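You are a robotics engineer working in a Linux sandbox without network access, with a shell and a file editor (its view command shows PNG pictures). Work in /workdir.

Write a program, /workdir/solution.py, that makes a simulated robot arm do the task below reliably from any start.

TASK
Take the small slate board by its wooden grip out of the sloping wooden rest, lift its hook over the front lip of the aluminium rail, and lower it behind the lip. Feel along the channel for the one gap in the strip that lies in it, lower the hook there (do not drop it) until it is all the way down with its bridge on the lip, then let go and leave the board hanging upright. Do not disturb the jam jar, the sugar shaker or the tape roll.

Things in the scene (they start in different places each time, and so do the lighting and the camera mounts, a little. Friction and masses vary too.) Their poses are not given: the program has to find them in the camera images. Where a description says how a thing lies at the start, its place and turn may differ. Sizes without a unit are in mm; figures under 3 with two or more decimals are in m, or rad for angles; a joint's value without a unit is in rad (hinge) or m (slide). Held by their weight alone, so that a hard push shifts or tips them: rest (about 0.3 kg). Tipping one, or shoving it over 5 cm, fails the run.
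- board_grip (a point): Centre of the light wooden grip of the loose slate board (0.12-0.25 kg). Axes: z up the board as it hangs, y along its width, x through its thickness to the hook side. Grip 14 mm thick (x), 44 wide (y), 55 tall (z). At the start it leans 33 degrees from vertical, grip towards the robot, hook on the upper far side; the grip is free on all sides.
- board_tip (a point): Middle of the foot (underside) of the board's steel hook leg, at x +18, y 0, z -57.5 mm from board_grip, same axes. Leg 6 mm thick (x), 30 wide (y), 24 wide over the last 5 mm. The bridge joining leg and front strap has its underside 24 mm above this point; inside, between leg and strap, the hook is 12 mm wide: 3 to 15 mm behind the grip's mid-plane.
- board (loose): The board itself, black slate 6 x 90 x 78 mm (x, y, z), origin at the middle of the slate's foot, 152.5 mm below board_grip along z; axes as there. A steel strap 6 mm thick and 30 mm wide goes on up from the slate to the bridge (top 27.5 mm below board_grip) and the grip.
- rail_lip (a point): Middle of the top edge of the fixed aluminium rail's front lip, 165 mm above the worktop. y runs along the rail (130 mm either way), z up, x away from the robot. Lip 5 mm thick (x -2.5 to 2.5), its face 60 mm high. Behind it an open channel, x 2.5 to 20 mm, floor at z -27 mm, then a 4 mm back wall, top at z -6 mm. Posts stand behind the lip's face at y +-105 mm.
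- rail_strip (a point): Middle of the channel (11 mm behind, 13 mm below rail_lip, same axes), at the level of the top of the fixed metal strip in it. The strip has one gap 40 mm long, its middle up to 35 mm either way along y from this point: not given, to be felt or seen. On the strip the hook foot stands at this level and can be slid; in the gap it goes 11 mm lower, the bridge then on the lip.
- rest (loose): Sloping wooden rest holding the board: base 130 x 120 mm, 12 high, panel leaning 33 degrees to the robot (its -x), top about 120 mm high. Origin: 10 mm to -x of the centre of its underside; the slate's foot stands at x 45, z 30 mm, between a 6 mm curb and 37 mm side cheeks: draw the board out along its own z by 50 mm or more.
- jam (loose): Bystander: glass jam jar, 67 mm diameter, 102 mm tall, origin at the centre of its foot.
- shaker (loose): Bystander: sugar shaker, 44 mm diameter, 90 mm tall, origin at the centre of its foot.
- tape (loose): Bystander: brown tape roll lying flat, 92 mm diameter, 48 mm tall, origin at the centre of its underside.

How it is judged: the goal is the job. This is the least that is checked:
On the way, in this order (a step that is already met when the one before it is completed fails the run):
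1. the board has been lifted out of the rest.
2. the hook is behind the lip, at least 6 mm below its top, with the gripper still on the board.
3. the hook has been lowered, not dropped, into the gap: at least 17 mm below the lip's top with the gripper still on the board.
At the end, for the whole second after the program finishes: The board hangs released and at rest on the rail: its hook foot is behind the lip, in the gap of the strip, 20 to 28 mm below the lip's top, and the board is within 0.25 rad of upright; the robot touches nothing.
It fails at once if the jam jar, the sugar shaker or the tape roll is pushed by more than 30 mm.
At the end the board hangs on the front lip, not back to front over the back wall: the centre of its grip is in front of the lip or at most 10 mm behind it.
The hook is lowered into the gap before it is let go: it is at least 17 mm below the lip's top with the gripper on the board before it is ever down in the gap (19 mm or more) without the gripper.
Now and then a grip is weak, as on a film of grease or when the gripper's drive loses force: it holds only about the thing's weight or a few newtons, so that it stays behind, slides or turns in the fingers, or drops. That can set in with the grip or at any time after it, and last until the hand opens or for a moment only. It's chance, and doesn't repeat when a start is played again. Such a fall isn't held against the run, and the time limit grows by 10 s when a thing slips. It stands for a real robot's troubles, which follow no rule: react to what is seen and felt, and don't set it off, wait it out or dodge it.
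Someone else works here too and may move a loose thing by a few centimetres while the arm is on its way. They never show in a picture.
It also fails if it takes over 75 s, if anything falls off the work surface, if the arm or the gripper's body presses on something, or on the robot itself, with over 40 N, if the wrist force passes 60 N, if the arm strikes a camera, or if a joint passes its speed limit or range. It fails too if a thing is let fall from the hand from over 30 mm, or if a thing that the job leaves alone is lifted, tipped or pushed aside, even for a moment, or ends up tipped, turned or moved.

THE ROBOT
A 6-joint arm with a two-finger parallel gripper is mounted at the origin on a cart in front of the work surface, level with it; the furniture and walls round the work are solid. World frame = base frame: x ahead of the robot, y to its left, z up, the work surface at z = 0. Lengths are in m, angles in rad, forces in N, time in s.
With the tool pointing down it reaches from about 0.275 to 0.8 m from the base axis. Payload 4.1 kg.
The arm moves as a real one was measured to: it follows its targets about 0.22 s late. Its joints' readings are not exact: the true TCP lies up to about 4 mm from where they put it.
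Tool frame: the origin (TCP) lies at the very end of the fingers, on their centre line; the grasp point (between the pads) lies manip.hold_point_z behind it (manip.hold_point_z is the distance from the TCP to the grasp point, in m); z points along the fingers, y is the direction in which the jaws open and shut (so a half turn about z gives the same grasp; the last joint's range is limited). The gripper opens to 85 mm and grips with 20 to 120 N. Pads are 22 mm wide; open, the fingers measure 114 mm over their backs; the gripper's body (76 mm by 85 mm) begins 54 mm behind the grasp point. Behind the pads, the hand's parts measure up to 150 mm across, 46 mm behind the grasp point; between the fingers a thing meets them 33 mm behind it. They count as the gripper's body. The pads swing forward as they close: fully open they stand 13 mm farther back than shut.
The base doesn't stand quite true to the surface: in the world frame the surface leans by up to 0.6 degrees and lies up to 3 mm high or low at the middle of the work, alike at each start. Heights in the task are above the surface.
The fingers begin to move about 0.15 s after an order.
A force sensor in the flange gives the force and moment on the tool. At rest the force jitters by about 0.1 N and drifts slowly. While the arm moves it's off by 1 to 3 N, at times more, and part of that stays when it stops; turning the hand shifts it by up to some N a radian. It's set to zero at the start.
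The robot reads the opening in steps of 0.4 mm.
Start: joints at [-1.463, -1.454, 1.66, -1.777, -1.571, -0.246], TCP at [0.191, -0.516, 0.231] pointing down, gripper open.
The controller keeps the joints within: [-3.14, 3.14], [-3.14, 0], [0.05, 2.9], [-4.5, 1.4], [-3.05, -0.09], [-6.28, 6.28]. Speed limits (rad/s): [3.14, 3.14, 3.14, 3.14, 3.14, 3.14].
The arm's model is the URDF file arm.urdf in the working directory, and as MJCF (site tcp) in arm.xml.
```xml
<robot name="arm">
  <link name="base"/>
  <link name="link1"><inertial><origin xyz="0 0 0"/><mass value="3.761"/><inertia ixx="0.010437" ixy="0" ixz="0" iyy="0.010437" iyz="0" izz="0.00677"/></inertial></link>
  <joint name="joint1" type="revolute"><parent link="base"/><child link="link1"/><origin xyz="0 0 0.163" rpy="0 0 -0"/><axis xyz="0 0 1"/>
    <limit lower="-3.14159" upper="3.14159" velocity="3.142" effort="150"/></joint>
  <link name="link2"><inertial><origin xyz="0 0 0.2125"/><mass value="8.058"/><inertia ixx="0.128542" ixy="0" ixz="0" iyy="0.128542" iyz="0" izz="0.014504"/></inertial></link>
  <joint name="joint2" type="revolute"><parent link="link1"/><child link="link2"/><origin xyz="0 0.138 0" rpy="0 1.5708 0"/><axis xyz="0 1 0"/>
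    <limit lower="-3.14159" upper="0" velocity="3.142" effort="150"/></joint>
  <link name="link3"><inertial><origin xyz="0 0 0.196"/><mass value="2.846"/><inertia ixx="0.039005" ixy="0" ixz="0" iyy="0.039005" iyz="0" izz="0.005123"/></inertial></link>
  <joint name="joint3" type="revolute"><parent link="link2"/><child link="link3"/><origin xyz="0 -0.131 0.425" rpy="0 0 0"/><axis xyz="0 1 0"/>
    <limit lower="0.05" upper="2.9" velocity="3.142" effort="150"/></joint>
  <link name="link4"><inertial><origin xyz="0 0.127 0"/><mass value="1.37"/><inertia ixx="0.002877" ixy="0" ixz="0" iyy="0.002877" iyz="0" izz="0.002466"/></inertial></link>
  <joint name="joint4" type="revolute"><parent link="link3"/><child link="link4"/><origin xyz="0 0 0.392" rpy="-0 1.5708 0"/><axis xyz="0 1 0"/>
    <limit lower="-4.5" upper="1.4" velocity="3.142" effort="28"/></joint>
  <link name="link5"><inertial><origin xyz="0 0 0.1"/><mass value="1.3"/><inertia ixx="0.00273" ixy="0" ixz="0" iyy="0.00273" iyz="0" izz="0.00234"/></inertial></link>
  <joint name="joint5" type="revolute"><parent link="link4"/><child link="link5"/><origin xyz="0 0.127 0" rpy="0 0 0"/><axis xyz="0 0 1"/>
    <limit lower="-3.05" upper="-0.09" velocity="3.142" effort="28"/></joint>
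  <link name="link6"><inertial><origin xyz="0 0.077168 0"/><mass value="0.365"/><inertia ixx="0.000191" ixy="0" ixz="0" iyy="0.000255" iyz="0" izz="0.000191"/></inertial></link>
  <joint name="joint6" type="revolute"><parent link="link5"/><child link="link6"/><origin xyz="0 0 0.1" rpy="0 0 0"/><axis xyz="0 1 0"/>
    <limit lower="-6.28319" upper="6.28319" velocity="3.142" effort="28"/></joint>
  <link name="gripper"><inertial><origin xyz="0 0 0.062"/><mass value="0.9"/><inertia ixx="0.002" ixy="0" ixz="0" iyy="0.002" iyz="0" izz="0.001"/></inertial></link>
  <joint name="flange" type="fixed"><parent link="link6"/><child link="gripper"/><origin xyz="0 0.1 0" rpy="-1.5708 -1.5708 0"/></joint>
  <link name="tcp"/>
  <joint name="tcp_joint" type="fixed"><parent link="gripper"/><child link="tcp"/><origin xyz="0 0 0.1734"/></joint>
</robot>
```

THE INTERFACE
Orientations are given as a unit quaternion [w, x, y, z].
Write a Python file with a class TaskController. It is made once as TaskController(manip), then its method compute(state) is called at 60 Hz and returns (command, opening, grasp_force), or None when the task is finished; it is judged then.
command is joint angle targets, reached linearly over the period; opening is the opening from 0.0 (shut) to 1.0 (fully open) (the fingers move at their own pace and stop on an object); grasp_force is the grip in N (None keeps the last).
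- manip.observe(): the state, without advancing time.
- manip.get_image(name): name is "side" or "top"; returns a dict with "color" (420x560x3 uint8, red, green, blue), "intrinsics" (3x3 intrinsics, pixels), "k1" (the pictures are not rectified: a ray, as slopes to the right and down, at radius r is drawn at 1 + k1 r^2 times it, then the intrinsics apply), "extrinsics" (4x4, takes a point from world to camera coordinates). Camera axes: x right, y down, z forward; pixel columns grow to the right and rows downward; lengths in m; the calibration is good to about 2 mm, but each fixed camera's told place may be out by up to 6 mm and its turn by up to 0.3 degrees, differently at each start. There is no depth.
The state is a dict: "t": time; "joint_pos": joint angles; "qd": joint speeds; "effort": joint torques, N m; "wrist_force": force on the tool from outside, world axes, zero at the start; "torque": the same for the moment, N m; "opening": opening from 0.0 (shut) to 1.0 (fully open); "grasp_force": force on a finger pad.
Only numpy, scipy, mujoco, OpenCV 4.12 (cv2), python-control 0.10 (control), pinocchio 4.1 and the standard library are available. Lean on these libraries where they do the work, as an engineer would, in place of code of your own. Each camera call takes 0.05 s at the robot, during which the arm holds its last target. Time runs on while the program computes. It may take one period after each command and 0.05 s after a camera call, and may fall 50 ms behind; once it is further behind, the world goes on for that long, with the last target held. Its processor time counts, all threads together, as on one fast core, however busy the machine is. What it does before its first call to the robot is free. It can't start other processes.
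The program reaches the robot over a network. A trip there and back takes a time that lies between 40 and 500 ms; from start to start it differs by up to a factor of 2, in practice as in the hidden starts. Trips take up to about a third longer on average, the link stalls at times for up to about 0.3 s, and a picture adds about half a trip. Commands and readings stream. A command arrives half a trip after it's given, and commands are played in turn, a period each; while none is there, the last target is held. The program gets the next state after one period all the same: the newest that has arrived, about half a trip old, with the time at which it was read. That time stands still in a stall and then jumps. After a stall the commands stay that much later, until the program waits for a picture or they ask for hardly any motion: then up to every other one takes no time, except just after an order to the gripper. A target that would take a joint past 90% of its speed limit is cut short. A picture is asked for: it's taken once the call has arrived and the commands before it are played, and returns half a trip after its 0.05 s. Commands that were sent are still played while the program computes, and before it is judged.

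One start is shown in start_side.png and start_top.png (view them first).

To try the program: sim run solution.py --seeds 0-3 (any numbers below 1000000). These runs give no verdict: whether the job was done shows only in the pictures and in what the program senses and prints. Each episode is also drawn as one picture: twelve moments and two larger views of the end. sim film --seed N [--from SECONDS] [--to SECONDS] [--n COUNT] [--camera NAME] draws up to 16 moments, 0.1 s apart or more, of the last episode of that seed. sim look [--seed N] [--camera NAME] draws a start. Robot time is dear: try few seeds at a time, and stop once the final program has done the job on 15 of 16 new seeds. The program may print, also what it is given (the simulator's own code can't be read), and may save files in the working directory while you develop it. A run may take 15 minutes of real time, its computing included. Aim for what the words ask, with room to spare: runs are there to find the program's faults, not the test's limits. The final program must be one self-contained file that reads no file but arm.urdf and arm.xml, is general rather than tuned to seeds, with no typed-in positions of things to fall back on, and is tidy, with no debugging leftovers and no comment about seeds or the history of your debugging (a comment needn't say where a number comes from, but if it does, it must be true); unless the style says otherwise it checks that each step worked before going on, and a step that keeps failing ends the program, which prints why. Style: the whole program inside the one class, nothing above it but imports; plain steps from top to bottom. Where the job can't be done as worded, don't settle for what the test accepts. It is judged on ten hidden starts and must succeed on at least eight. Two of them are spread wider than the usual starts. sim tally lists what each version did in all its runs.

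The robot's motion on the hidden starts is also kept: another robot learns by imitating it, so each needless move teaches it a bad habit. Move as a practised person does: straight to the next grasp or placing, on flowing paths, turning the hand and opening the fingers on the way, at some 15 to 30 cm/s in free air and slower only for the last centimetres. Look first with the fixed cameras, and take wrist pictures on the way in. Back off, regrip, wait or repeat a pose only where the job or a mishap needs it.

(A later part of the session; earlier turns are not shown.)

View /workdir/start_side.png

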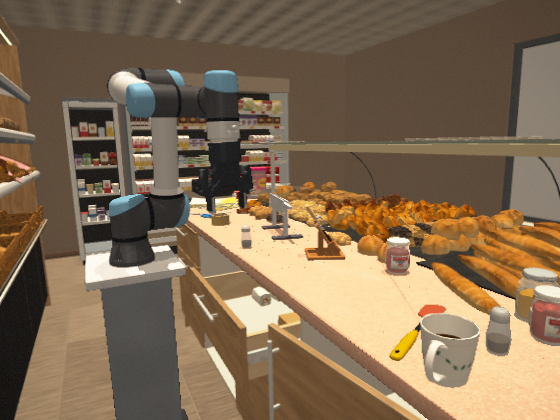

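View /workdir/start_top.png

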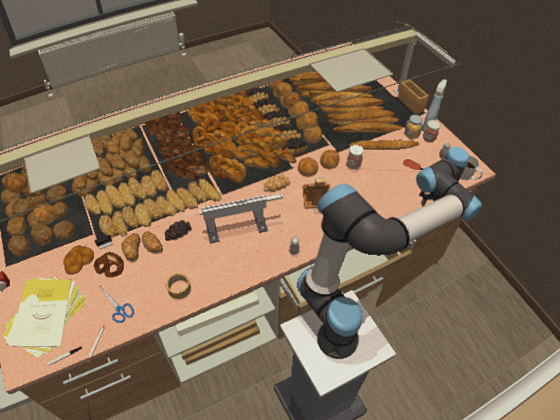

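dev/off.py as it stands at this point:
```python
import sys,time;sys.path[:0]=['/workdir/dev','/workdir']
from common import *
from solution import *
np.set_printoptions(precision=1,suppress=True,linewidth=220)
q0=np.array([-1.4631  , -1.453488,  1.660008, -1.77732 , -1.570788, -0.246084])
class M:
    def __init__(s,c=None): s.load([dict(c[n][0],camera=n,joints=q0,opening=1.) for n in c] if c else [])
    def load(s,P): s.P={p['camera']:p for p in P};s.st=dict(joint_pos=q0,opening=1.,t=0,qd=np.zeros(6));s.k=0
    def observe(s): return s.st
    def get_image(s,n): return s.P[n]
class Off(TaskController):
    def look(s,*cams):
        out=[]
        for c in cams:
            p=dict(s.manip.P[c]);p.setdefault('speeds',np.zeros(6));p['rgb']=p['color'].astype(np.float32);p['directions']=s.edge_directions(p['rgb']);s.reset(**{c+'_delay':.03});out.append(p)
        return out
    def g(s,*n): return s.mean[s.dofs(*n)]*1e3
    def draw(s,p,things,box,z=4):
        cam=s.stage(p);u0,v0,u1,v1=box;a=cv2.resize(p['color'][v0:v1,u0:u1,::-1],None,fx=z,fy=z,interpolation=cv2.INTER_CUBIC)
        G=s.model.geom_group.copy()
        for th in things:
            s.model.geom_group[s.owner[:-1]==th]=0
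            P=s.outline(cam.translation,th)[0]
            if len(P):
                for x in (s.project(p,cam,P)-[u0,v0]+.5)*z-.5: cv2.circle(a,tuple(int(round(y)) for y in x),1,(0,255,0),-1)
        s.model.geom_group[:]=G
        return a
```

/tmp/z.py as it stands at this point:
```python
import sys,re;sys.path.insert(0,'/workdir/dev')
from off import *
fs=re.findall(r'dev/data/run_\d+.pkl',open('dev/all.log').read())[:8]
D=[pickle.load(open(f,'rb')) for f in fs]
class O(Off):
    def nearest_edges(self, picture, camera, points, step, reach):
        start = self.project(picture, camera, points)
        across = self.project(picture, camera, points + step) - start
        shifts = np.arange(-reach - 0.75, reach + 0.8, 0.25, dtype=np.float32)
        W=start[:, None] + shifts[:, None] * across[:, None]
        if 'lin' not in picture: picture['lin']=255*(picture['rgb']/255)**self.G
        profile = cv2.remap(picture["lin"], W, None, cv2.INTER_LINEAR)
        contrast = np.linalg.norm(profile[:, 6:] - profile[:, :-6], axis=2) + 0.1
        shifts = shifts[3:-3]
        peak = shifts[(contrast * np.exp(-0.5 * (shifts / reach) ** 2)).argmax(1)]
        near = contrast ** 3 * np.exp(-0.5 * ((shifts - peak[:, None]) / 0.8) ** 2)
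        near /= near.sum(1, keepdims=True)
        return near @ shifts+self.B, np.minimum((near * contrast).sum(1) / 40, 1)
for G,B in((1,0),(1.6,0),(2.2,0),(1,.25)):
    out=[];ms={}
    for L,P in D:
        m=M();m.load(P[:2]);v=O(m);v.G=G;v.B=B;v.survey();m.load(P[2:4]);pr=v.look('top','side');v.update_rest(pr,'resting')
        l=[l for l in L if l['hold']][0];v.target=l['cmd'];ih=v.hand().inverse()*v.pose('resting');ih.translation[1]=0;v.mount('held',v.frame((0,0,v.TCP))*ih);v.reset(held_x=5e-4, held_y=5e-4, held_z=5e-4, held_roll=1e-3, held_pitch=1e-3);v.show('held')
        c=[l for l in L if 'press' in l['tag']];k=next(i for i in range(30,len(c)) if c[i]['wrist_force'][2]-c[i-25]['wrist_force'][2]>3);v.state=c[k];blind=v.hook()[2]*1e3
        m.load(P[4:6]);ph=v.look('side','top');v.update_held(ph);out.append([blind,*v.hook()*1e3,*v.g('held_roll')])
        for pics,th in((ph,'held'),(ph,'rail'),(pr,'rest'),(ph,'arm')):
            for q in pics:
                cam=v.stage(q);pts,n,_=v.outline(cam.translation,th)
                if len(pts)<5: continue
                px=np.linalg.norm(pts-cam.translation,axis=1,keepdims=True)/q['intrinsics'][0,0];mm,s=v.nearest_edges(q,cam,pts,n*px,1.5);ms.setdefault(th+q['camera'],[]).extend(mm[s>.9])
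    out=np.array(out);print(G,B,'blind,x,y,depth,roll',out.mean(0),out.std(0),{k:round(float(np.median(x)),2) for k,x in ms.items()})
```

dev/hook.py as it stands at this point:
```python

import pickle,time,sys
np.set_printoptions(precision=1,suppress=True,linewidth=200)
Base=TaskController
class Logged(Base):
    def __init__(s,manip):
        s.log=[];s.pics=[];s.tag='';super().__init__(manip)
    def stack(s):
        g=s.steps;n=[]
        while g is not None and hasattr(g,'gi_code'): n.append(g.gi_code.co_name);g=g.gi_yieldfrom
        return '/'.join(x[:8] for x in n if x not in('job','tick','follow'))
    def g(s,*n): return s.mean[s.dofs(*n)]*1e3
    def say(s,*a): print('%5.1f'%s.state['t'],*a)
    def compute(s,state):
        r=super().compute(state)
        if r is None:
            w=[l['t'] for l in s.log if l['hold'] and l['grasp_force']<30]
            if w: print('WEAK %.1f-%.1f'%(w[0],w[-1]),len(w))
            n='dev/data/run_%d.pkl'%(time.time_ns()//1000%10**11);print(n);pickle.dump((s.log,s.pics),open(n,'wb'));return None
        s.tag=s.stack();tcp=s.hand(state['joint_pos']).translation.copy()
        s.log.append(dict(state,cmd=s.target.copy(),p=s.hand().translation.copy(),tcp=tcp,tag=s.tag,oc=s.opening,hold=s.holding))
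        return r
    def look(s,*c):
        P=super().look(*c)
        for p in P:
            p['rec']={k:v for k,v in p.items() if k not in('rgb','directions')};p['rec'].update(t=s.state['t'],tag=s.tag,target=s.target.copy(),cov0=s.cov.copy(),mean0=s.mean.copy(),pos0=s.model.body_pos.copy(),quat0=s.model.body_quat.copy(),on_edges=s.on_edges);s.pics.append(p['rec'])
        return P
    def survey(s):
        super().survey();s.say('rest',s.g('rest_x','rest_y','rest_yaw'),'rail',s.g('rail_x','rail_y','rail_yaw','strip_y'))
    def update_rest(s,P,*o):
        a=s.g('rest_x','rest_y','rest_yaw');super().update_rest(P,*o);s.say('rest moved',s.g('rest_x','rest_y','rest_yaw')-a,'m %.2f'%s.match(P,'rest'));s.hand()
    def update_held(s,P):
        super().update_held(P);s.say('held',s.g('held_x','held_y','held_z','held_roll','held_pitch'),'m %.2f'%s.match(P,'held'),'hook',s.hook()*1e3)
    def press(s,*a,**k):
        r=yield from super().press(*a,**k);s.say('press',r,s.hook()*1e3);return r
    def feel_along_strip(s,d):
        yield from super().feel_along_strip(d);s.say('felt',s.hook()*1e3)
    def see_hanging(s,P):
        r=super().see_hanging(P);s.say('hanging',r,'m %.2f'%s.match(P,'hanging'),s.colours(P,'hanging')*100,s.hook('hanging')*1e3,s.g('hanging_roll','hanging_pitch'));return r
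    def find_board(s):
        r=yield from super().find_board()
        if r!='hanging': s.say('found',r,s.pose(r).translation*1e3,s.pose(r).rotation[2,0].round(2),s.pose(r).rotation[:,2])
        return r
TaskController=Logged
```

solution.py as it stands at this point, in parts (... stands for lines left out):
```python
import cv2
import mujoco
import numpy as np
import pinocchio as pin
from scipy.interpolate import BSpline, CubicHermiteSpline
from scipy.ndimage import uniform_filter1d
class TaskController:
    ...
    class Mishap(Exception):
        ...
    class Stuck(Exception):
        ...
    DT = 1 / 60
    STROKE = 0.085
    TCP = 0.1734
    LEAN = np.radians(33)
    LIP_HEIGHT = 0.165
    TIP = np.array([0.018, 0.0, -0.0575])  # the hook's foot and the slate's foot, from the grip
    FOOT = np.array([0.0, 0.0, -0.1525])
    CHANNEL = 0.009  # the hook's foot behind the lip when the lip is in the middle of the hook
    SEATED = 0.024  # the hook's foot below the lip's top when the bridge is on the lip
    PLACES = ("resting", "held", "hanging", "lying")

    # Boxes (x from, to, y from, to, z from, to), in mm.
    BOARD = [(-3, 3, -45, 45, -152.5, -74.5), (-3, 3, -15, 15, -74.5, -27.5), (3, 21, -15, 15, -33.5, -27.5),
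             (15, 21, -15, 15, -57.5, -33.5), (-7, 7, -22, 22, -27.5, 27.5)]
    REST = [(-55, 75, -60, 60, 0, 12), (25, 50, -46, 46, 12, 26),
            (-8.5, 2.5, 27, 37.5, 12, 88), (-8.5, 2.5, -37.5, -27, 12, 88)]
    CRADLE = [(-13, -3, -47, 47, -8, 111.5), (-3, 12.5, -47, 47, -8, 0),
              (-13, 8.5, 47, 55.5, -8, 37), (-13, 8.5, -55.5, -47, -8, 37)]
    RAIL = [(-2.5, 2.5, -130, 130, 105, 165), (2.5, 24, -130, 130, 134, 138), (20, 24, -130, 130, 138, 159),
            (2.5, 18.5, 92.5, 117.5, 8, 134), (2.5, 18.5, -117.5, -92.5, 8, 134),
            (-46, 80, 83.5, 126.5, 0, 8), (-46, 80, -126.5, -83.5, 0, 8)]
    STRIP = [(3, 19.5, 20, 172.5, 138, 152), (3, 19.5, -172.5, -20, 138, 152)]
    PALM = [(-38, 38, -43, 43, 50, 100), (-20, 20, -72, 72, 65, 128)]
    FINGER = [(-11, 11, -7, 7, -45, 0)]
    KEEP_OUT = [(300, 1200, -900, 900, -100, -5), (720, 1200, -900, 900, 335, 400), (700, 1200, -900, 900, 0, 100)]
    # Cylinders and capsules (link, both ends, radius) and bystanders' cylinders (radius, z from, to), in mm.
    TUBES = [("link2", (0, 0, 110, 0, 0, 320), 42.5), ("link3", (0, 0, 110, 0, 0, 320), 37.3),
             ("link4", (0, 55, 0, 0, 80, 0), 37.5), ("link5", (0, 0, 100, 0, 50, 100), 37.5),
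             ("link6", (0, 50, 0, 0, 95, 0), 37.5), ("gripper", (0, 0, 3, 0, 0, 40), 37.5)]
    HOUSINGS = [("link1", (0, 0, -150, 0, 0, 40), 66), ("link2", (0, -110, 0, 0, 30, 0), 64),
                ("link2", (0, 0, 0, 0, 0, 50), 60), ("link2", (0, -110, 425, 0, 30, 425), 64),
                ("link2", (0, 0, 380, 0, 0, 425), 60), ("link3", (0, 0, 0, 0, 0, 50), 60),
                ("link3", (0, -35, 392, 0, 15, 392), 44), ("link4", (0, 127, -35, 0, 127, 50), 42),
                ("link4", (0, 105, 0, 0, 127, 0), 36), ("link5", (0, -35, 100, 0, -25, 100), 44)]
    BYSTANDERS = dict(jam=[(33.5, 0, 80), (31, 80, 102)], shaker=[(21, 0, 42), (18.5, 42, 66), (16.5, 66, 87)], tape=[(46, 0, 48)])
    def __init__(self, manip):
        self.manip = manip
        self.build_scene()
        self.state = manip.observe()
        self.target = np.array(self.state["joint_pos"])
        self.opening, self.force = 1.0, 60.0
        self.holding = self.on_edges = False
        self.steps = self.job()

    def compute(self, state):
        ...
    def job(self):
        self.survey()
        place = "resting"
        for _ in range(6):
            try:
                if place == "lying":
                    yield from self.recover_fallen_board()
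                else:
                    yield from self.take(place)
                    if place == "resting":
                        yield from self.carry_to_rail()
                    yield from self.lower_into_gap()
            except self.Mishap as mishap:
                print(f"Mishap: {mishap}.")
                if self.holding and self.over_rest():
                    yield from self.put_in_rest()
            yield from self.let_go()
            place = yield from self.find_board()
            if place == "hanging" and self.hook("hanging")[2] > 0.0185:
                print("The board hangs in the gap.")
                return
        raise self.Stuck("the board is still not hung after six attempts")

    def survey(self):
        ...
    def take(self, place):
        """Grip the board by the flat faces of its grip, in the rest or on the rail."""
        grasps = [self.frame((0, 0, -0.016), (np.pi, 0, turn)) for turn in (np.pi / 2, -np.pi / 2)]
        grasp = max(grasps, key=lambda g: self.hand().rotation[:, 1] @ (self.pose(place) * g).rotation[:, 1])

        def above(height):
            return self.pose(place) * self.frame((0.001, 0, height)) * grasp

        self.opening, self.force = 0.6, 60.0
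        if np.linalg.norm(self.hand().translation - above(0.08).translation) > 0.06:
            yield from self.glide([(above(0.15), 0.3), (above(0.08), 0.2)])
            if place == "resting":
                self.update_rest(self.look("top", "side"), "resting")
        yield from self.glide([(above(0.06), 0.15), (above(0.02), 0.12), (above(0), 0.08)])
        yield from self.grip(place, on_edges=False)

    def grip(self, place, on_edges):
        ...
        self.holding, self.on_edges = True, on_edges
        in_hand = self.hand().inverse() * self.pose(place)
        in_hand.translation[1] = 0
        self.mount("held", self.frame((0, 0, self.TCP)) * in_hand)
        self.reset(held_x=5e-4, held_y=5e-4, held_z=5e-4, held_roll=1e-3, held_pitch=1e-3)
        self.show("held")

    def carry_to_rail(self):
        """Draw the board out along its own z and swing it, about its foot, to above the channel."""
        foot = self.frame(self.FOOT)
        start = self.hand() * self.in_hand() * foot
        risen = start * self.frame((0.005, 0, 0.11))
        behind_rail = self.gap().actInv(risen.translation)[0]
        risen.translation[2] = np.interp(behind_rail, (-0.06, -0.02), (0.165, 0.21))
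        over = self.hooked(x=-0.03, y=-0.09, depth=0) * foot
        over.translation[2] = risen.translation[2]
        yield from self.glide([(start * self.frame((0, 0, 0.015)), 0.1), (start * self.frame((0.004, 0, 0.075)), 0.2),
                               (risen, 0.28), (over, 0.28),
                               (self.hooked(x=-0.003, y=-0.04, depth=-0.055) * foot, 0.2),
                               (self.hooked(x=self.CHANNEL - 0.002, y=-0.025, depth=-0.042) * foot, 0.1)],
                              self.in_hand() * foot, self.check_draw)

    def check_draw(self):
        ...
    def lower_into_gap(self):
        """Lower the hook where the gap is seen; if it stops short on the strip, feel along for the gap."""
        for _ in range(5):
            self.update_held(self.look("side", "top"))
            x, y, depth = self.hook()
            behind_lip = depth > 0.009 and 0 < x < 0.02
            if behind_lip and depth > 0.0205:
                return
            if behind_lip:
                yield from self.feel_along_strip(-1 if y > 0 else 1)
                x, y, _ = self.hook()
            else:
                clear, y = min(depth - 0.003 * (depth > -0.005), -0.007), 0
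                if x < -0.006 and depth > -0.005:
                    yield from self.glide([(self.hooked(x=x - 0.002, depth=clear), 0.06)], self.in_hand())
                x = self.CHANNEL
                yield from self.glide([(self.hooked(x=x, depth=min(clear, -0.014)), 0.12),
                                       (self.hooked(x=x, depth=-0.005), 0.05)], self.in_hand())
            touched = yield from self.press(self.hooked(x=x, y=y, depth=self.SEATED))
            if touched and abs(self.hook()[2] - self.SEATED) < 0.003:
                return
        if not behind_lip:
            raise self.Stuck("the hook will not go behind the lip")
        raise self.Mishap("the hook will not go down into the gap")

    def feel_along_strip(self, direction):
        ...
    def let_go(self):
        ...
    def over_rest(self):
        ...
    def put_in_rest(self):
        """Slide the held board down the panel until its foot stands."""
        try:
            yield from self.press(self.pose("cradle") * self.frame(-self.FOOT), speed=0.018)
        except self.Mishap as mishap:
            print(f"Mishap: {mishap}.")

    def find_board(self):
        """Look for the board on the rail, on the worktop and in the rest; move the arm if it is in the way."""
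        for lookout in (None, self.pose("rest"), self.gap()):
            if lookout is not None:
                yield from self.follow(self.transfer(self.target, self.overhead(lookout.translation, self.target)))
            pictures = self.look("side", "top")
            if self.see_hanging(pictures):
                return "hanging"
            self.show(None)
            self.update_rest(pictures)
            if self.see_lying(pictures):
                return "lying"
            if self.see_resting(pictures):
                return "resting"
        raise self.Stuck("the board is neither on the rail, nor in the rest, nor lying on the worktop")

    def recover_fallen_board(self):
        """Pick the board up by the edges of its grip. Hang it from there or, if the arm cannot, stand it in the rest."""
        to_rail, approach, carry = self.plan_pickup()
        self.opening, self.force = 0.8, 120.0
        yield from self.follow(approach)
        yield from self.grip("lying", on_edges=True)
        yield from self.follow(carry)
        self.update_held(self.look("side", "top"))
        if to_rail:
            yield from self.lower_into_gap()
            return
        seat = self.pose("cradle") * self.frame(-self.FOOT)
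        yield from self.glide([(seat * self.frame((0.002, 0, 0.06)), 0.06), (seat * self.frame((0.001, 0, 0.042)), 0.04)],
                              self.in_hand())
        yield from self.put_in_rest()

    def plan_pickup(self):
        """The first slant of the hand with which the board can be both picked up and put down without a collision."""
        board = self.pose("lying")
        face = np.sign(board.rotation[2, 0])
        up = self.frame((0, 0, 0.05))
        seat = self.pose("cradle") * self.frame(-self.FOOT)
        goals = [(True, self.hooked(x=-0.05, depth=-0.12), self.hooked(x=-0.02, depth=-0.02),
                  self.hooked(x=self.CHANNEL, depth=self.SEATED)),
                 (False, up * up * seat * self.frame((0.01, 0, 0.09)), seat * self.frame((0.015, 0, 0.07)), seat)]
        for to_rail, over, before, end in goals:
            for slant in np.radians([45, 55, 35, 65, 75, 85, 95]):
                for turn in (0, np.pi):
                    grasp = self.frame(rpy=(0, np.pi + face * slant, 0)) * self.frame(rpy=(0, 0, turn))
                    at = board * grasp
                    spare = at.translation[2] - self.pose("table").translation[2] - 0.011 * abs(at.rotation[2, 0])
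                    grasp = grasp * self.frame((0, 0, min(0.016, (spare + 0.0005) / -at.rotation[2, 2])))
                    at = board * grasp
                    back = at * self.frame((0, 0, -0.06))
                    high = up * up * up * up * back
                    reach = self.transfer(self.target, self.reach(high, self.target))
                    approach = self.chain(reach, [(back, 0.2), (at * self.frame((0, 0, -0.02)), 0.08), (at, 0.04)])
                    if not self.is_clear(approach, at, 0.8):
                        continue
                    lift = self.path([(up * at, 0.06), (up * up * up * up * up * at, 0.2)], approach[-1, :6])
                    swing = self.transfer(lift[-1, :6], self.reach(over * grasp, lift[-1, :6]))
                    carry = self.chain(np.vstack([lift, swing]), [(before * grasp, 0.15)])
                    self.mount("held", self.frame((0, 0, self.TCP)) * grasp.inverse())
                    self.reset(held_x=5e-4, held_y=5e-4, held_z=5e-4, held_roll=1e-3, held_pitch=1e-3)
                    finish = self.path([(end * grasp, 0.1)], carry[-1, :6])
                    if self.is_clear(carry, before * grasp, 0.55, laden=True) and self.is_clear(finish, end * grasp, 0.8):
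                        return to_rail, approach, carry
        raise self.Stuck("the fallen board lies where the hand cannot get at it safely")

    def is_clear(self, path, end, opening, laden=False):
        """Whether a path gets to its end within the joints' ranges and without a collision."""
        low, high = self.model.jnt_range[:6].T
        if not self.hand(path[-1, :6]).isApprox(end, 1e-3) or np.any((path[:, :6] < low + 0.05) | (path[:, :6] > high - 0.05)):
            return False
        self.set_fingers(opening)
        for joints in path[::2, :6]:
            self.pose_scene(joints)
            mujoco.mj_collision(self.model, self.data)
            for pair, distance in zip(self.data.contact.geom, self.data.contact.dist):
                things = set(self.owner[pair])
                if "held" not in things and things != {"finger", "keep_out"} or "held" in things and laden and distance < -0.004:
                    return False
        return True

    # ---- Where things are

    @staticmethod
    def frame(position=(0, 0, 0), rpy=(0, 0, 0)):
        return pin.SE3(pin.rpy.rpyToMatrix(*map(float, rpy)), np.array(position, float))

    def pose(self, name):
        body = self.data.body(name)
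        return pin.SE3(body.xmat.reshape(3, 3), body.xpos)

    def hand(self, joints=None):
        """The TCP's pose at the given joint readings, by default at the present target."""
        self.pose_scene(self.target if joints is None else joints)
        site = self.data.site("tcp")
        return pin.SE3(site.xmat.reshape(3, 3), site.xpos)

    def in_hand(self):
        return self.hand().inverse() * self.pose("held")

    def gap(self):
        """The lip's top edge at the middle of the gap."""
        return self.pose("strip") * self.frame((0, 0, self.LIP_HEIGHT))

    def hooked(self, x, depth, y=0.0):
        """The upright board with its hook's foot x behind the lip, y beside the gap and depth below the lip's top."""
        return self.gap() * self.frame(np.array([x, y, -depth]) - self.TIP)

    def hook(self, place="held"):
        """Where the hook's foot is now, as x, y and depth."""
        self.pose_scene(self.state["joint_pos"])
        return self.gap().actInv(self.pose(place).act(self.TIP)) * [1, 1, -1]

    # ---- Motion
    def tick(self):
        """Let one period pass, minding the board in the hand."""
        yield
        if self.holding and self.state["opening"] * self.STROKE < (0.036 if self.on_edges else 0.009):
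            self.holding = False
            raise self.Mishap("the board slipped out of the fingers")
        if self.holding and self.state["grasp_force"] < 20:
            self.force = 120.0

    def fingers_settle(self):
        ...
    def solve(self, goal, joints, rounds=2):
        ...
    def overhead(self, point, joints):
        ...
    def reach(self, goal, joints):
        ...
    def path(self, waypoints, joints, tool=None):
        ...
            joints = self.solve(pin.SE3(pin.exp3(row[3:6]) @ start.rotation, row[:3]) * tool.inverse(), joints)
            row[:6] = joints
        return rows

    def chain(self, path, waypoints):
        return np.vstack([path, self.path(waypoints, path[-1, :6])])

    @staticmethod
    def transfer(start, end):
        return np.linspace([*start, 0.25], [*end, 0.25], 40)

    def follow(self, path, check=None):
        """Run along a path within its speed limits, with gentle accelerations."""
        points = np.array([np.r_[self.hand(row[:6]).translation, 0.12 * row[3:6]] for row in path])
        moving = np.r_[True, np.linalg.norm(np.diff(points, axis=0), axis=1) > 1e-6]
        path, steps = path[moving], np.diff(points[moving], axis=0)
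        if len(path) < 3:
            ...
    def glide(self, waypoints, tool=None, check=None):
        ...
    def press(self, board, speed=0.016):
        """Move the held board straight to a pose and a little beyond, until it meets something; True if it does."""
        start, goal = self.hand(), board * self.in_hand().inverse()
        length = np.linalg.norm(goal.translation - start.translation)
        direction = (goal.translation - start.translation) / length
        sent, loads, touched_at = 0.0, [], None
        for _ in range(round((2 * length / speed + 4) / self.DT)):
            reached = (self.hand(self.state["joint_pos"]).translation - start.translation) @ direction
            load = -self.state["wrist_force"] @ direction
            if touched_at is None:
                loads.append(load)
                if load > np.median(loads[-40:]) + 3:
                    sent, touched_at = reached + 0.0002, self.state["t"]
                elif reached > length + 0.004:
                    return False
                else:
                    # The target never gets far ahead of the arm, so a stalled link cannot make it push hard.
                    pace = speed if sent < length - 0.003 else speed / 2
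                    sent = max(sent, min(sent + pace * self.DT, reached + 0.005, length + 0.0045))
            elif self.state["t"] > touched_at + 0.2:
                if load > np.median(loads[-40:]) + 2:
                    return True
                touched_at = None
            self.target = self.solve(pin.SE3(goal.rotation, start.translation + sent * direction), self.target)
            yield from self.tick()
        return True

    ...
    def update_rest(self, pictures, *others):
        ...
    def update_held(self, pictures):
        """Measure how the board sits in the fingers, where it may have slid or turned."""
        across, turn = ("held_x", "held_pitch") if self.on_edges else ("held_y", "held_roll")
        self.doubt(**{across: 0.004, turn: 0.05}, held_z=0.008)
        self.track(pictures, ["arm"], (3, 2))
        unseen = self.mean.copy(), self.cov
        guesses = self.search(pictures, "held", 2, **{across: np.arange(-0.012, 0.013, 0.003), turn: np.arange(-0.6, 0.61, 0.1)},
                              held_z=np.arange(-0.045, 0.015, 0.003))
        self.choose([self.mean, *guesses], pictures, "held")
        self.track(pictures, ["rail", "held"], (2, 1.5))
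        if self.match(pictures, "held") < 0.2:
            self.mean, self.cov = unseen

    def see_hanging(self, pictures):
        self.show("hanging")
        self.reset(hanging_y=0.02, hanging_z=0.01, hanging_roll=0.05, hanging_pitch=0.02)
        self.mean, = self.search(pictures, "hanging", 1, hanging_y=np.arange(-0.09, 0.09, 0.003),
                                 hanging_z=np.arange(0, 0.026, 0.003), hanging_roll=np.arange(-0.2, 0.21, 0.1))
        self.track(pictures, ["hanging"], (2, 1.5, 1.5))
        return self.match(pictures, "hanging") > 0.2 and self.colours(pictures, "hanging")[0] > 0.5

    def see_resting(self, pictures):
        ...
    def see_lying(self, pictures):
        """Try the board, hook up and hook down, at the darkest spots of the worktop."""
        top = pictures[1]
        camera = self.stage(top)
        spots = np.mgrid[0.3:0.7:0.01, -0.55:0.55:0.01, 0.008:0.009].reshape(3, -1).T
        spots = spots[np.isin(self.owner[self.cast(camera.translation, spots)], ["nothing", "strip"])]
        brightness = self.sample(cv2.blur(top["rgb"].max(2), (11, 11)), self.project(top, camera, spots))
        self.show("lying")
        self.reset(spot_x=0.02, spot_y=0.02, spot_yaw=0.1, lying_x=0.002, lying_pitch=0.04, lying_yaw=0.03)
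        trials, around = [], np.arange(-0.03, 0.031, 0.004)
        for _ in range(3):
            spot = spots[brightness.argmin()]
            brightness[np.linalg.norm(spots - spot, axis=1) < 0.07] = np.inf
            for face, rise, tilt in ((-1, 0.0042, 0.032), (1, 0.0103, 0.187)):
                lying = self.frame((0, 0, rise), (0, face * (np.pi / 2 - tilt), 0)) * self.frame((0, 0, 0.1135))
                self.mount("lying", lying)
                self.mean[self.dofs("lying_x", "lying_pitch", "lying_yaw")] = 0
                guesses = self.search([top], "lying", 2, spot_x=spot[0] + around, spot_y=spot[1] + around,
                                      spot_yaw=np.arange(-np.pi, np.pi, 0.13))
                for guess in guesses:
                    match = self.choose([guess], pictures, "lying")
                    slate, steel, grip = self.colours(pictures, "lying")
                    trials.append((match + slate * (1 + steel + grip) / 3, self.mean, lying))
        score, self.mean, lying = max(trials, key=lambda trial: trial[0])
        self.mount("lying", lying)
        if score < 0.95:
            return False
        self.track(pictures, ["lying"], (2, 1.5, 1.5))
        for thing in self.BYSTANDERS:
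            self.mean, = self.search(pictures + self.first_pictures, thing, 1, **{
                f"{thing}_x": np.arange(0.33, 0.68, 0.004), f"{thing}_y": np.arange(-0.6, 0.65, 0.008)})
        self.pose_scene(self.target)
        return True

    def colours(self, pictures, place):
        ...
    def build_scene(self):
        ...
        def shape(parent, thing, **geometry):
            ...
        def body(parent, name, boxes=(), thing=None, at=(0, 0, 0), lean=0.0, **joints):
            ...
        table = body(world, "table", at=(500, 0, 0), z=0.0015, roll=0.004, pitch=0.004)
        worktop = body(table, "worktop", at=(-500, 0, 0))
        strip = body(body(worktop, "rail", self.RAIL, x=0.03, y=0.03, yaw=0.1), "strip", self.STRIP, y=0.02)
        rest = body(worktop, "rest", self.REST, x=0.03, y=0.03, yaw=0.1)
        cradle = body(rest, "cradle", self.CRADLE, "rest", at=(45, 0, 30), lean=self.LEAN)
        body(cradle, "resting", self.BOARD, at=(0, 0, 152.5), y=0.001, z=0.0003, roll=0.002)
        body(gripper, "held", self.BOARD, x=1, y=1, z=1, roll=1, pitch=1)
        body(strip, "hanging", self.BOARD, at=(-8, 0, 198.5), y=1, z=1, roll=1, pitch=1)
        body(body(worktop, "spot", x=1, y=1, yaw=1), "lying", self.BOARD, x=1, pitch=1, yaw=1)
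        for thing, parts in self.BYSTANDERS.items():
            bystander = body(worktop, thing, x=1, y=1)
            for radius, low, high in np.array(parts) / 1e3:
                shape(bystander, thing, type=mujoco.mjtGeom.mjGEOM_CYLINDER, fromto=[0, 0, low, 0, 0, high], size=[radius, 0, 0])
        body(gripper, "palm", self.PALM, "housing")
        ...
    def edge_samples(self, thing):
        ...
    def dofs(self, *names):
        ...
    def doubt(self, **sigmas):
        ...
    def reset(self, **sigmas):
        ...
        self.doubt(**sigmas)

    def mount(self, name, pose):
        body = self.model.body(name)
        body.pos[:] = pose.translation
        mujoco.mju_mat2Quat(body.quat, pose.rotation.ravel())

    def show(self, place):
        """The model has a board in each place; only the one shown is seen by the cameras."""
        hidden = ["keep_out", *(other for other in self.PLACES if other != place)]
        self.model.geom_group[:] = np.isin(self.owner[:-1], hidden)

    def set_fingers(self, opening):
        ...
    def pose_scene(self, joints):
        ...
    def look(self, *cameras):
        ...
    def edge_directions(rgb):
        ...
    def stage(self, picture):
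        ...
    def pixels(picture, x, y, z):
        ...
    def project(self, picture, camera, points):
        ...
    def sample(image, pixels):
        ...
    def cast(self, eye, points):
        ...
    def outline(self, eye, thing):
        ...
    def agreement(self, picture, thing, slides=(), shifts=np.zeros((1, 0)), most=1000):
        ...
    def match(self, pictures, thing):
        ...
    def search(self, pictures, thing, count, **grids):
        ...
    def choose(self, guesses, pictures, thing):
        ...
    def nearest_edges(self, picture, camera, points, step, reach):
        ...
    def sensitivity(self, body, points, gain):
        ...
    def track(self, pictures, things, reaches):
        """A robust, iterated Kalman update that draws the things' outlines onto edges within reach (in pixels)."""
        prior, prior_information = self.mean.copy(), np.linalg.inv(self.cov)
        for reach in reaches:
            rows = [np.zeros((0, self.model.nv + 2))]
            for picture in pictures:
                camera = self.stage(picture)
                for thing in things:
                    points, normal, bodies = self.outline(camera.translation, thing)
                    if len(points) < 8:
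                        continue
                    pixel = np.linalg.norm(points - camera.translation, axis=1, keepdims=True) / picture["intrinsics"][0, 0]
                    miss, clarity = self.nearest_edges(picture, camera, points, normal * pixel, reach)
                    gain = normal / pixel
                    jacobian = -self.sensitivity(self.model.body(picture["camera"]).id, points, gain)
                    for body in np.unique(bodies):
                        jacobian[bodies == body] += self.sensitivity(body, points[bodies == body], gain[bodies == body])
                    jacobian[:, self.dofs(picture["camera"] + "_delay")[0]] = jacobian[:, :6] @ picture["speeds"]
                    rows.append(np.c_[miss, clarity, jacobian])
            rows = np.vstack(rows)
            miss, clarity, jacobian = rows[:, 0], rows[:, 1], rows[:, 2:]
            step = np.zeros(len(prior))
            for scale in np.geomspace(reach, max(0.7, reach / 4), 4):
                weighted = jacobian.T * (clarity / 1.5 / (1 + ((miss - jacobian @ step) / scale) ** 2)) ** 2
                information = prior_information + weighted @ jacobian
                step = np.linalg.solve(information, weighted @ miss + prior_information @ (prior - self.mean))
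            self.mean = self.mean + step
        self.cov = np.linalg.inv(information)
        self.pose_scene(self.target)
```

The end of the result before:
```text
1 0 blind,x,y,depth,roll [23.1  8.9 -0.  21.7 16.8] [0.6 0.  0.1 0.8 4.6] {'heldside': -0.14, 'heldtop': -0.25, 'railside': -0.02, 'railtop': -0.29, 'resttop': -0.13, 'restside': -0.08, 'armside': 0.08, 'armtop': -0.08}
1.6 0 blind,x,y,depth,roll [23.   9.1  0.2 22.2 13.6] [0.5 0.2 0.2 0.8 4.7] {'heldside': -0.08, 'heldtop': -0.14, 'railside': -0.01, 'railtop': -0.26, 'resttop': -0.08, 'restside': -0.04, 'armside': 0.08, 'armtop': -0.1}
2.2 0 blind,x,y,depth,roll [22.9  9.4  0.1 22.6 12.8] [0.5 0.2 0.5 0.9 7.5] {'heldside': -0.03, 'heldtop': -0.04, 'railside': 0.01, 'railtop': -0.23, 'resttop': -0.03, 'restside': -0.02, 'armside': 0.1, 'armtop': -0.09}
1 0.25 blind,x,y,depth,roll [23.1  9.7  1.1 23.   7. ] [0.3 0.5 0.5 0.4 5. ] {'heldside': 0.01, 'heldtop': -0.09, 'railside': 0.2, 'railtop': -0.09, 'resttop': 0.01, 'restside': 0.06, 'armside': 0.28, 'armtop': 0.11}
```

```bash
cd /workdir; python3 - <<'E'
s=open('solution.py').read()
def rep(a,b):
    global s
    assert s.count(a)==1,(s.count(a),a); s=s.replace(a,b)
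rep('''                    gain = normal / pixel
''','''                    miss += 0 if thing == "arm" else self.INSET[picture["camera"]]
                    gain = normal / pixel
''')
rep('''    PLACES = (''','''    INSET = dict(side=0.1, top=0.3)  # pixels by which the things look smaller than their sharp-edged boxes
    PLACES = (''')
rep('at=(-8, 0, 198.5), y=1, z=1','at=(-8, 0, 198.5), x=1, y=1, z=1')
rep('self.reset(hanging_y=0.02, hanging_z=0.01, hanging_roll=0.05, hanging_pitch=0.02)','self.reset(hanging_x=0.0015, hanging_y=0.02, hanging_z=0.01, hanging_roll=0.05, hanging_pitch=0.03)')
rep('self.hook("hanging")[2] > 0.0185','self.hook("hanging")[2] > 0.02')
rep('if behind_lip and depth > 0.0205:','if behind_lip and depth > 0.02:')
rep('abs(self.hook()[2] - self.SEATED) < 0.003','abs(self.hook()[2] - self.SEATED) < 0.004')
rep('sent < length - 0.003 else','sent < length - 0.004 else')

a=s.index('    def recover_fallen_board(');b=s.index('    # ---- Where things are')
s=s[:a]+'''    def recover_fallen_board(self):
        """Pick the board up by its edges and take it as far as the arm can: to the rail, the rest or a clear spot."""
        for destination, grasp, end in self.pickup_options():
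            approach = self.plan_approach(self.pose("lying") * grasp)
            carry = approach is not None and self.plan_carry(approach[-1, :6], grasp, destination, end)
            if carry is not False and carry is not None:
                break
        else:
            raise self.Stuck("the fallen board lies where the hand cannot get at it safely")
        self.opening, self.force = 0.75, 120.0
        yield from self.follow(approach)
        yield from self.grip("lying", 0.030 if destination == "worktop" else 0.044)
        yield from self.follow(carry)
        if destination == "rail":
            yield from self.lower_into_gap()
        elif destination == "rest":
            self.update_held(self.look("side", "top"))
            yield from self.glide([(end * self.frame((0.002, 0, 0.06)), 0.06), (end * self.frame((0.001, 0, 0.042)), 0.04)],
                                  self.in_hand())
            yield from self.put_in_rest()
        else:
            yield from self.press(end)

    def pickup_options(self):
        """Destinations with a grasp and the board's final pose, the best first."""
        board = self.pose("lying")
        for destination, end in (("rail", self.hooked(x=self.CHANNEL, depth=self.SEATED)), ("rest", self.seat())):
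            for slant in (50, 40, 60, 70):
                for grasp in self.edge_grasps(board, 0.0, slant):
                    yield destination, grasp, end
        by_strap = [grasp for slant in (80, 100, 120) for grasp in self.edge_grasps(board, -0.048, slant)
                    if self.plan_approach(board * grasp) is not None]
        spots = [(x, y, heading) for x in (0.40, 0.45, 0.50, 0.55) for y in np.arange(-0.55, 0.3, 0.05) for heading in (-1, 1)]
        for x, y, heading in sorted(spots, key=lambda spot: np.linalg.norm(spot[:2] - board.translation[:2])):
            end = self.frame((x, y, 0), (0, 0, heading * np.pi / 2)) * self.pose("spot_level").inverse() * board
            at = end * self.edge_grasps(end, 0.0, 45)[0]
            if by_strap and self.is_clear(self.reach(at, self.target)[None], at):
                for grasp in by_strap[:4]:
                    yield "worktop", grasp, end

    def edge_grasps(self, board, along, slant):
        """Both grasps across a lying board's width, the fingers slanted so many degrees from its z and clear of the worktop."""
        turned = self.frame((0, 0, along), (0, np.pi + np.sign(board.rotation[2, 0]) * np.radians(slant), 0))
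        at = board * turned
        room = at.translation[2] - self.pose("table").translation[2] - 0.011 * abs(at.rotation[2, 0])
        return [turned * self.frame((0, 0, min(0.016, room / -at.rotation[2, 2])), (0, 0, turn)) for turn in (0, np.pi)]

    def plan_approach(self, at):
        """A clear path from here down to a grasp on the worktop, or None."""
        back = at * self.frame((0, 0, -0.07))
        path = self.transfer(self.target, self.reach(self.raised(back, 0.2), self.target))
        path = self.chain(path, [(back, 0.2), (at * self.frame((0, 0, -0.02)), 0.08), (at, 0.04)])
        return path if self.is_clear(path, at) else None

    def plan_carry(self, joints, grasp, destination, end):
        """A clear path from a grasp on the worktop to just short of the destination, or None."""
        board = self.pose("lying")
        if destination == "rail":
            over, short = self.hooked(x=-0.05, depth=-0.12), self.hooked(x=-0.02, depth=-0.02)
        elif destination == "rest":
            over, short = self.raised(end * self.frame((0.01, 0, 0.09)), 0.1), end * self.frame((0.015, 0, 0.07))
        else:
            over, short = self.raised(end, 0.23), self.raised(end, 0.012)
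        self.attach(grasp.inverse())
        if not self.is_clear(self.reach(end * grasp, joints)[None], end * grasp, laden=destination == "worktop"):
            return None
        for draw in (0, 0.05, -0.05, 0.09, -0.09):
            freed = self.raised(board, 0.02)
            freed.translation[:2] += draw * board.rotation[:2, 2]
            guides = [(self.raised(board, 0.015), 0.05), (freed, 0.1), (self.raised(freed, 0.22), 0.2)]
            path = self.path([(pose * grasp, speed) for pose, speed in guides], joints)
            if self.is_clear(path, guides[-1][0] * grasp, laden=True):
                path = np.vstack([path, self.transfer(path[-1, :6], self.reach(over * grasp, path[-1, :6]))])
                path = self.chain(path, [(short * grasp, 0.15)])
                return path if self.is_clear(path, short * grasp, laden=True) else None
        return None

    def is_clear(self, path, end, laden=False):
        """Whether a path gets to its end within the joints' ranges and without a collision."""
        low, high = self.model.jnt_range[:6].T
        if not self.hand(path[-1, :6]).isApprox(end, 1e-3) or np.any((path[:, :6] < low + 0.05) | (path[:, :6] > high - 0.05)):
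            return False
        self.set_fingers(0.75)
        for joints in path[::-1, :6]:
            self.pose_scene(joints)
            mujoco.mj_collision(self.model, self.data)
            for pair, distance in zip(self.data.contact.geom, self.data.contact.dist):
                if "held" not in self.owner[pair] or laden and distance < -0.003:
                    return False
        return True

'''+s[b:]
rep('''            carry = approach is not None and self.plan_carry(approach[-1, :6], grasp, destination, end)
            if carry is not False and carry is not None:''','''            carry = None if approach is None else self.plan_carry(approach[-1, :6], grasp, destination, end)
            if carry is not None:''')
rep('''            end = self.frame((x, y, 0), (0, 0, heading * np.pi / 2)) * self.pose("spot_level").inverse() * board
''','''            turn = heading * np.pi / 2 - np.arctan2(board.rotation[1, 2], board.rotation[0, 2])
            end = pin.SE3(pin.rpy.rpyToMatrix(0.0, 0.0, turn) @ board.rotation, np.array([x, y, board.translation[2]]))
''')
a=s.index('    def grip(');b=s.index('    def carry_to_rail')
s=s[:a]+'''    def grip(self, place, width):
        self.opening = 0.0
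        yield from self.fingers_settle()
        if abs(self.state["opening"] * self.STROKE - width) > 0.004:
            raise self.Mishap("the fingers missed the board")
        self.holding, self.width = True, width
        self.attach(self.hand().inverse() * self.pose(place))
        self.show("held")

'''+s[b:]
rep('self.grip(place, on_edges=False)','self.grip(place, 0.014)')
rep('self.holding = self.on_edges = False','self.holding, self.width = False, 0.0')
rep('(0.036 if self.on_edges else 0.009)','self.width - 0.005')
rep('if self.on_edges else ("held_y"','if self.width > 0.02 else ("held_y"')
rep('''    def show(self''','''    def attach(self, in_hand):
        """Put the model's held board in the hand, centred between the jaws."""
        self.mount("held", self.frame((0, -in_hand.translation[1], self.TCP)) * in_hand)
        self.reset(held_x=5e-4, held_y=5e-4, held_z=5e-4, held_roll=1e-3, held_pitch=1e-3)

    def show(self''')
rep('''    def pose(self, name):''','''    @staticmethod
    def raised(pose, height):
        return pin.SE3(pose.rotation, pose.translation + [0, 0, height])

    def pose(self, name):''')
rep('''    def gap(self):''','''    def seat(self):
        """The board as it stands in the rest."""
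        return self.pose("cradle") * self.frame(-self.FOOT)

    def gap(self):''')
rep('self.press(self.pose("cradle") * self.frame(-self.FOOT), speed=0.018)','self.press(self.seat(), speed=0.018)')
rep('KEEP_OUT = [(300, 1200, -900, 900, -100, -5), ','KEEP_OUT = [(300, 1200, -900, 900, -100, -2), ')
rep('''        if score < 0.95:
            return False
        self.track(pictures, ["lying"], (2, 1.5, 1.5))
        for thing in self.BYSTANDERS:
            self.mean, = self.search(pictures + self.first_pictures, thing, 1, **{
                f"{thing}_x": np.arange(0.33, 0.68, 0.004), f"{thing}_y": np.arange(-0.6, 0.65, 0.008)})
        self.pose_scene(self.target)
        return True
''','''        self.track(pictures, ["lying"], (1.5, 1.5))
        return min(score, self.lying_score(pictures)) > 0.9

    def lying_score(self, pictures):
        """Outline and colours together, as the shadow under a raised board has the outline of a flat one."""
        slate, steel, grip = self.colours(pictures, "lying")
        return self.match(pictures, "lying") + slate * (1 + steel + grip) / 3

    def see_bystanders(self, pictures):
        for thing in self.BYSTANDERS:
            x, y = f"{thing}_x", f"{thing}_y"
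            self.reset(**{x: 0.01, y: 0.01})
            guesses = self.search(pictures, thing, 4, **{x: np.arange(0.33, 0.68, 0.004), y: np.arange(-0.6, 0.65, 0.008)})
            self.choose(guesses, pictures, thing)
''')
rep('''                    match = self.choose([guess], pictures, "lying")
                    slate, steel, grip = self.colours(pictures, "lying")
                    trials.append((match + slate * (1 + steel + grip) / 3, self.mean, lying))
''','''                    self.choose([guess], pictures, "lying")
                    trials.append((self.lying_score(pictures), self.mean, lying))
''')
rep('''            if self.see_lying(pictures):
                return "lying"
            if self.see_resting(pictures):
                return "resting"
''','''            if self.see_resting(pictures):
                return "resting"
            if self.see_lying(pictures):
                self.see_bystanders(pictures + self.first_pictures)
                return "lying"
''')
open('solution.py','w').write(s)
E
sed -i 's/,on_edges=s.on_edges/,width=s.width/' dev/hook.py
cat > /tmp/z.py <<'E'
import sys;sys.path.insert(0,'/workdir/dev')
from off import *
import collections
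class O(Off):
    def is_clear(s,path,end,laden=False):
        r=super().is_clear(path,end,laden)
        if not r:
            low,high=s.model.jnt_range[:6].T
            c=[(tuple(s.owner[p]),tuple(s.model.body(s.model.body_parentid[s.model.geom_bodyid[g]]).name for g in p)) for p in s.data.contact.geom]
            c=[x[1] for x in c if 'held' not in x[0] or laden]
            why='ik' if not s.hand(path[-1,:6]).isApprox(end,1e-3) else 'lim%s'%np.flatnonzero(((path[:,:6]<low+.05)|(path[:,:6]>high-.05)).any(0)) if np.any((path[:,:6]<low+.05)|(path[:,:6]>high-.05)) else '-'.join(c[0])
            s.why.append(('E:' if len(path)==1 else 'L:' if laden else 'A:')+why)
        return r
    def plan(v):
        v.why=[];t=time.process_time()
        for d,g,e in v.pickup_options():
            a=v.plan_approach(v.pose('lying')*g);c=None if a is None else v.plan_carry(a[-1,:6],g,d,e)
            if c is not None: return d,e,g,time.process_time()-t
        return None,None,None,time.process_time()-t
if __name__=='__main__':
  for i,f in enumerate(open('dev/drops.txt').read().split()):
    if i+16 not in(17,18,22,24): continue
    L,P=pickle.load(open(f,'rb'));m=M();m.load(P[:2]);v=O(m);v.survey()
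    for k,PP in enumerate((P[-4:-2],P[-2:])):
        m.load(PP);v.target=PP[0]['joints'];pics=v.look('side','top')
        v.show(None);v.update_rest(pics);l=v.see_lying(pics);print(i+16,l,'%.2f'%v.lying_score(pics),'up %.1f'%v.pose('lying').rotation[2,0],v.pose('lying').translation*1e3)
        if l:
            v.see_bystanders(pics+v.first_pictures);print('   ',v.g('shaker_x','shaker_y','jam_x','jam_y','tape_x','tape_y'))
            d,e,g,t=v.plan();print('   ',d,e and (e.translation*1e3,e.rotation[:,2]),g and g.rotation[2,2],'%.2f'%t,collections.Counter(v.why).most_common(8))
    rng=np.random.default_rng(0);res=collections.Counter();why=collections.Counter();T=[]
    ry=v.g('rest_y','rail_y')/1e3
    for n in range(30):
        face,rise,tilt=((-1, 0.0042, 0.032), (1, 0.0103, 0.187))[n%2]
        v.mount('lying',v.frame((0, 0, rise), (0, face * (np.pi / 2 - tilt), 0)) * v.frame((0, 0, 0.1135)))
        v.mean[v.dofs('spot_x','spot_y','spot_yaw')]=rng.uniform([.42,ry[0],-3.14],[.6,ry[1],3.14]);v.hand();b=v.pose('lying')
        if not .36<b.translation[0]<.68: continue
        G=[g for g in range(v.model.ngeom) if v.owner[g] in('rest','rail','shaker')]
        if min(mujoco.mj_geomDistance(v.model,v.data,a,c,.1,None) for a in np.flatnonzero(v.owner[:-1]=='lying') for c in G)<0: continue
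        d,e,g,t=v.plan();T.append(t);d2=None
        if d=='worktop':
            v.mount('lying',v.pose('spot').inverse()*e);v.hand();d2=v.plan()[0]
        if d is None or d2 in(None,'worktop') and d=='worktop': why.update(v.why)
        res['up' if face<0 else 'down',d,d2]+=1
    print(dict(res),'%.1f'%max(T),why.most_common(8))
E
cp /tmp/z.py dev/plantest.py; OMP_NUM_THREADS=1 python3 dev/plantest.py
```

```text
17 True 1.34 up -1.0 [ 581.4 -161.5   30.3]
    [ 376.   -70.8  632.7 -463.6  494.3  460.7]
    worktop (array([ 550. , -100. ,   30.4]), array([ 0. , -1. ,  0.2])) -0.1736481776669303 0.37 [('A:palm-rest', 16), ('E:held-keep_out', 4), ('E:palm-cradle', 2), ('E:palm-rest', 1)]
17 True 1.34 up -1.0 [ 581.1 -161.4   30.5]
    [ 375.8  -70.7  632.3 -464.   495.3  461.3]
    worktop (array([ 550. , -100. ,   30.6]), array([ 0. , -1. ,  0.2])) -0.1736481776669303 0.36 [('A:palm-rest', 16), ('E:held-keep_out', 4), ('E:palm-cradle', 2), ('E:palm-rest', 1)]
{('up', 'worktop', 'rest'): 5, ('down', 'worktop', 'rail'): 2, ('up', 'worktop', 'worktop'): 2, ('down', 'rail', None): 5, ('up', 'rest', None): 3} 0.7 [('A:palm-rail', 24), ('E:held-keep_out', 8), ('E:ik', 4), ('E:link5-keep_out', 4)]
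18 True 0.98 up -1.0 [ 500.3 -132.4   30.5]
    [ 615.5 -535.9  616.5 -514.8  433.8  474.1]
    None None None 0.26 [('A:palm-rest', 18), ('A:palm-cradle', 2), ('A:left-rest', 1), ('A:right-rest', 1)]
18 True 0.96 up -1.0 [ 501.4 -132.1   30.9]
    [ 393.2  -48.3  617.4 -514.   434.2  474.1]
    None None None 0.22 [('A:palm-rest', 20), ('A:shaker-palm', 2)]
{('down', None, None): 1, ('up', None, None): 4, ('up', 'rest', None): 1} 4.4 [('L:held-rail', 304), ('L:link6-keep_out', 76), ('E:held-keep_out', 44), ('E:palm-rail', 35), ('A:palm-rail', 30), ('A:palm-keep_out', 24), ('E:palm-rest', 15), ('A:lim[1 2]', 12)]
22 True 1.13 up -1.0 [551.1 171.7  29.8]
    [ 392.7 -125.1  600.9 -488.6  443.6  460.4]
    None None None 0.22 [('A:palm-rail', 22)]
22 True 1.24 up -1.0 [554.9 171.4  30. ]
    [ 592.4 -473.6  601.2 -488.3  443.8  460.6]
    None None None 0.21 [('A:palm-rail', 22)]
{('up', 'worktop', 'rest'): 4, ('down', 'worktop', 'rail'): 1, ('down', 'worktop', 'rest'): 1, ('down', 'rest', None): 2, ('up', 'rest', None): 3, ('down', 'rail', None): 1, ('down', None, None): 1} 0.3 [('L:held-strip', 20), ('A:link4-link2', 4), ('A:lim[2]', 4), ('A:palm-rail', 4), ('E:lim[3 4]', 2), ('E:lim[3]', 2), ('A:palm-strip', 2)]
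24 True 1.44 up -1.0 [611.8  25.8  29.8]
    [ 409.3  -53.4  615.7 -490.6  437.8  496.1]
    rail (array([514. , 237. , 197.2]), array([0., 0., 1.])) -0.34202014332566866 0.06 [('A:palm-keep_out', 2), ('A:lim[1 2]', 2), ('A:link5-keep_out', 2), ('L:held-strip', 1), ('L:palm-keep_out', 1)]
24 True 1.48 up -1.0 [612.   26.3  29.8]
    [ 409.3  -53.5  615.3 -490.5  438.   496.1]
    rail (array([514.1, 237. , 196.8]), array([-0.,  0.,  1.])) -0.34202014332566866 0.10 [('A:palm-keep_out', 2), ('A:lim[1 2]', 2), ('A:link5-keep_out', 2), ('L:held-strip', 1), ('L:palm-keep_out', 1)]
{('up', 'worktop', 'rest'): 4, ('down', None, None): 4, ('up', None, None): 1, ('down', 'worktop', 'rail'): 2, ('down', 'rail', None): 1, ('up', 'rest', None): 3} 7.4 [('L:held-rail', 356), ('L:held-cradle', 260), ('L:palm-keep_out', 196), ('E:held-keep_out', 192), ('L:palm-strip', 174), ('L:held-rest', 130), ('L:shaker-held', 116), ('E:palm-rail', 66)]
```

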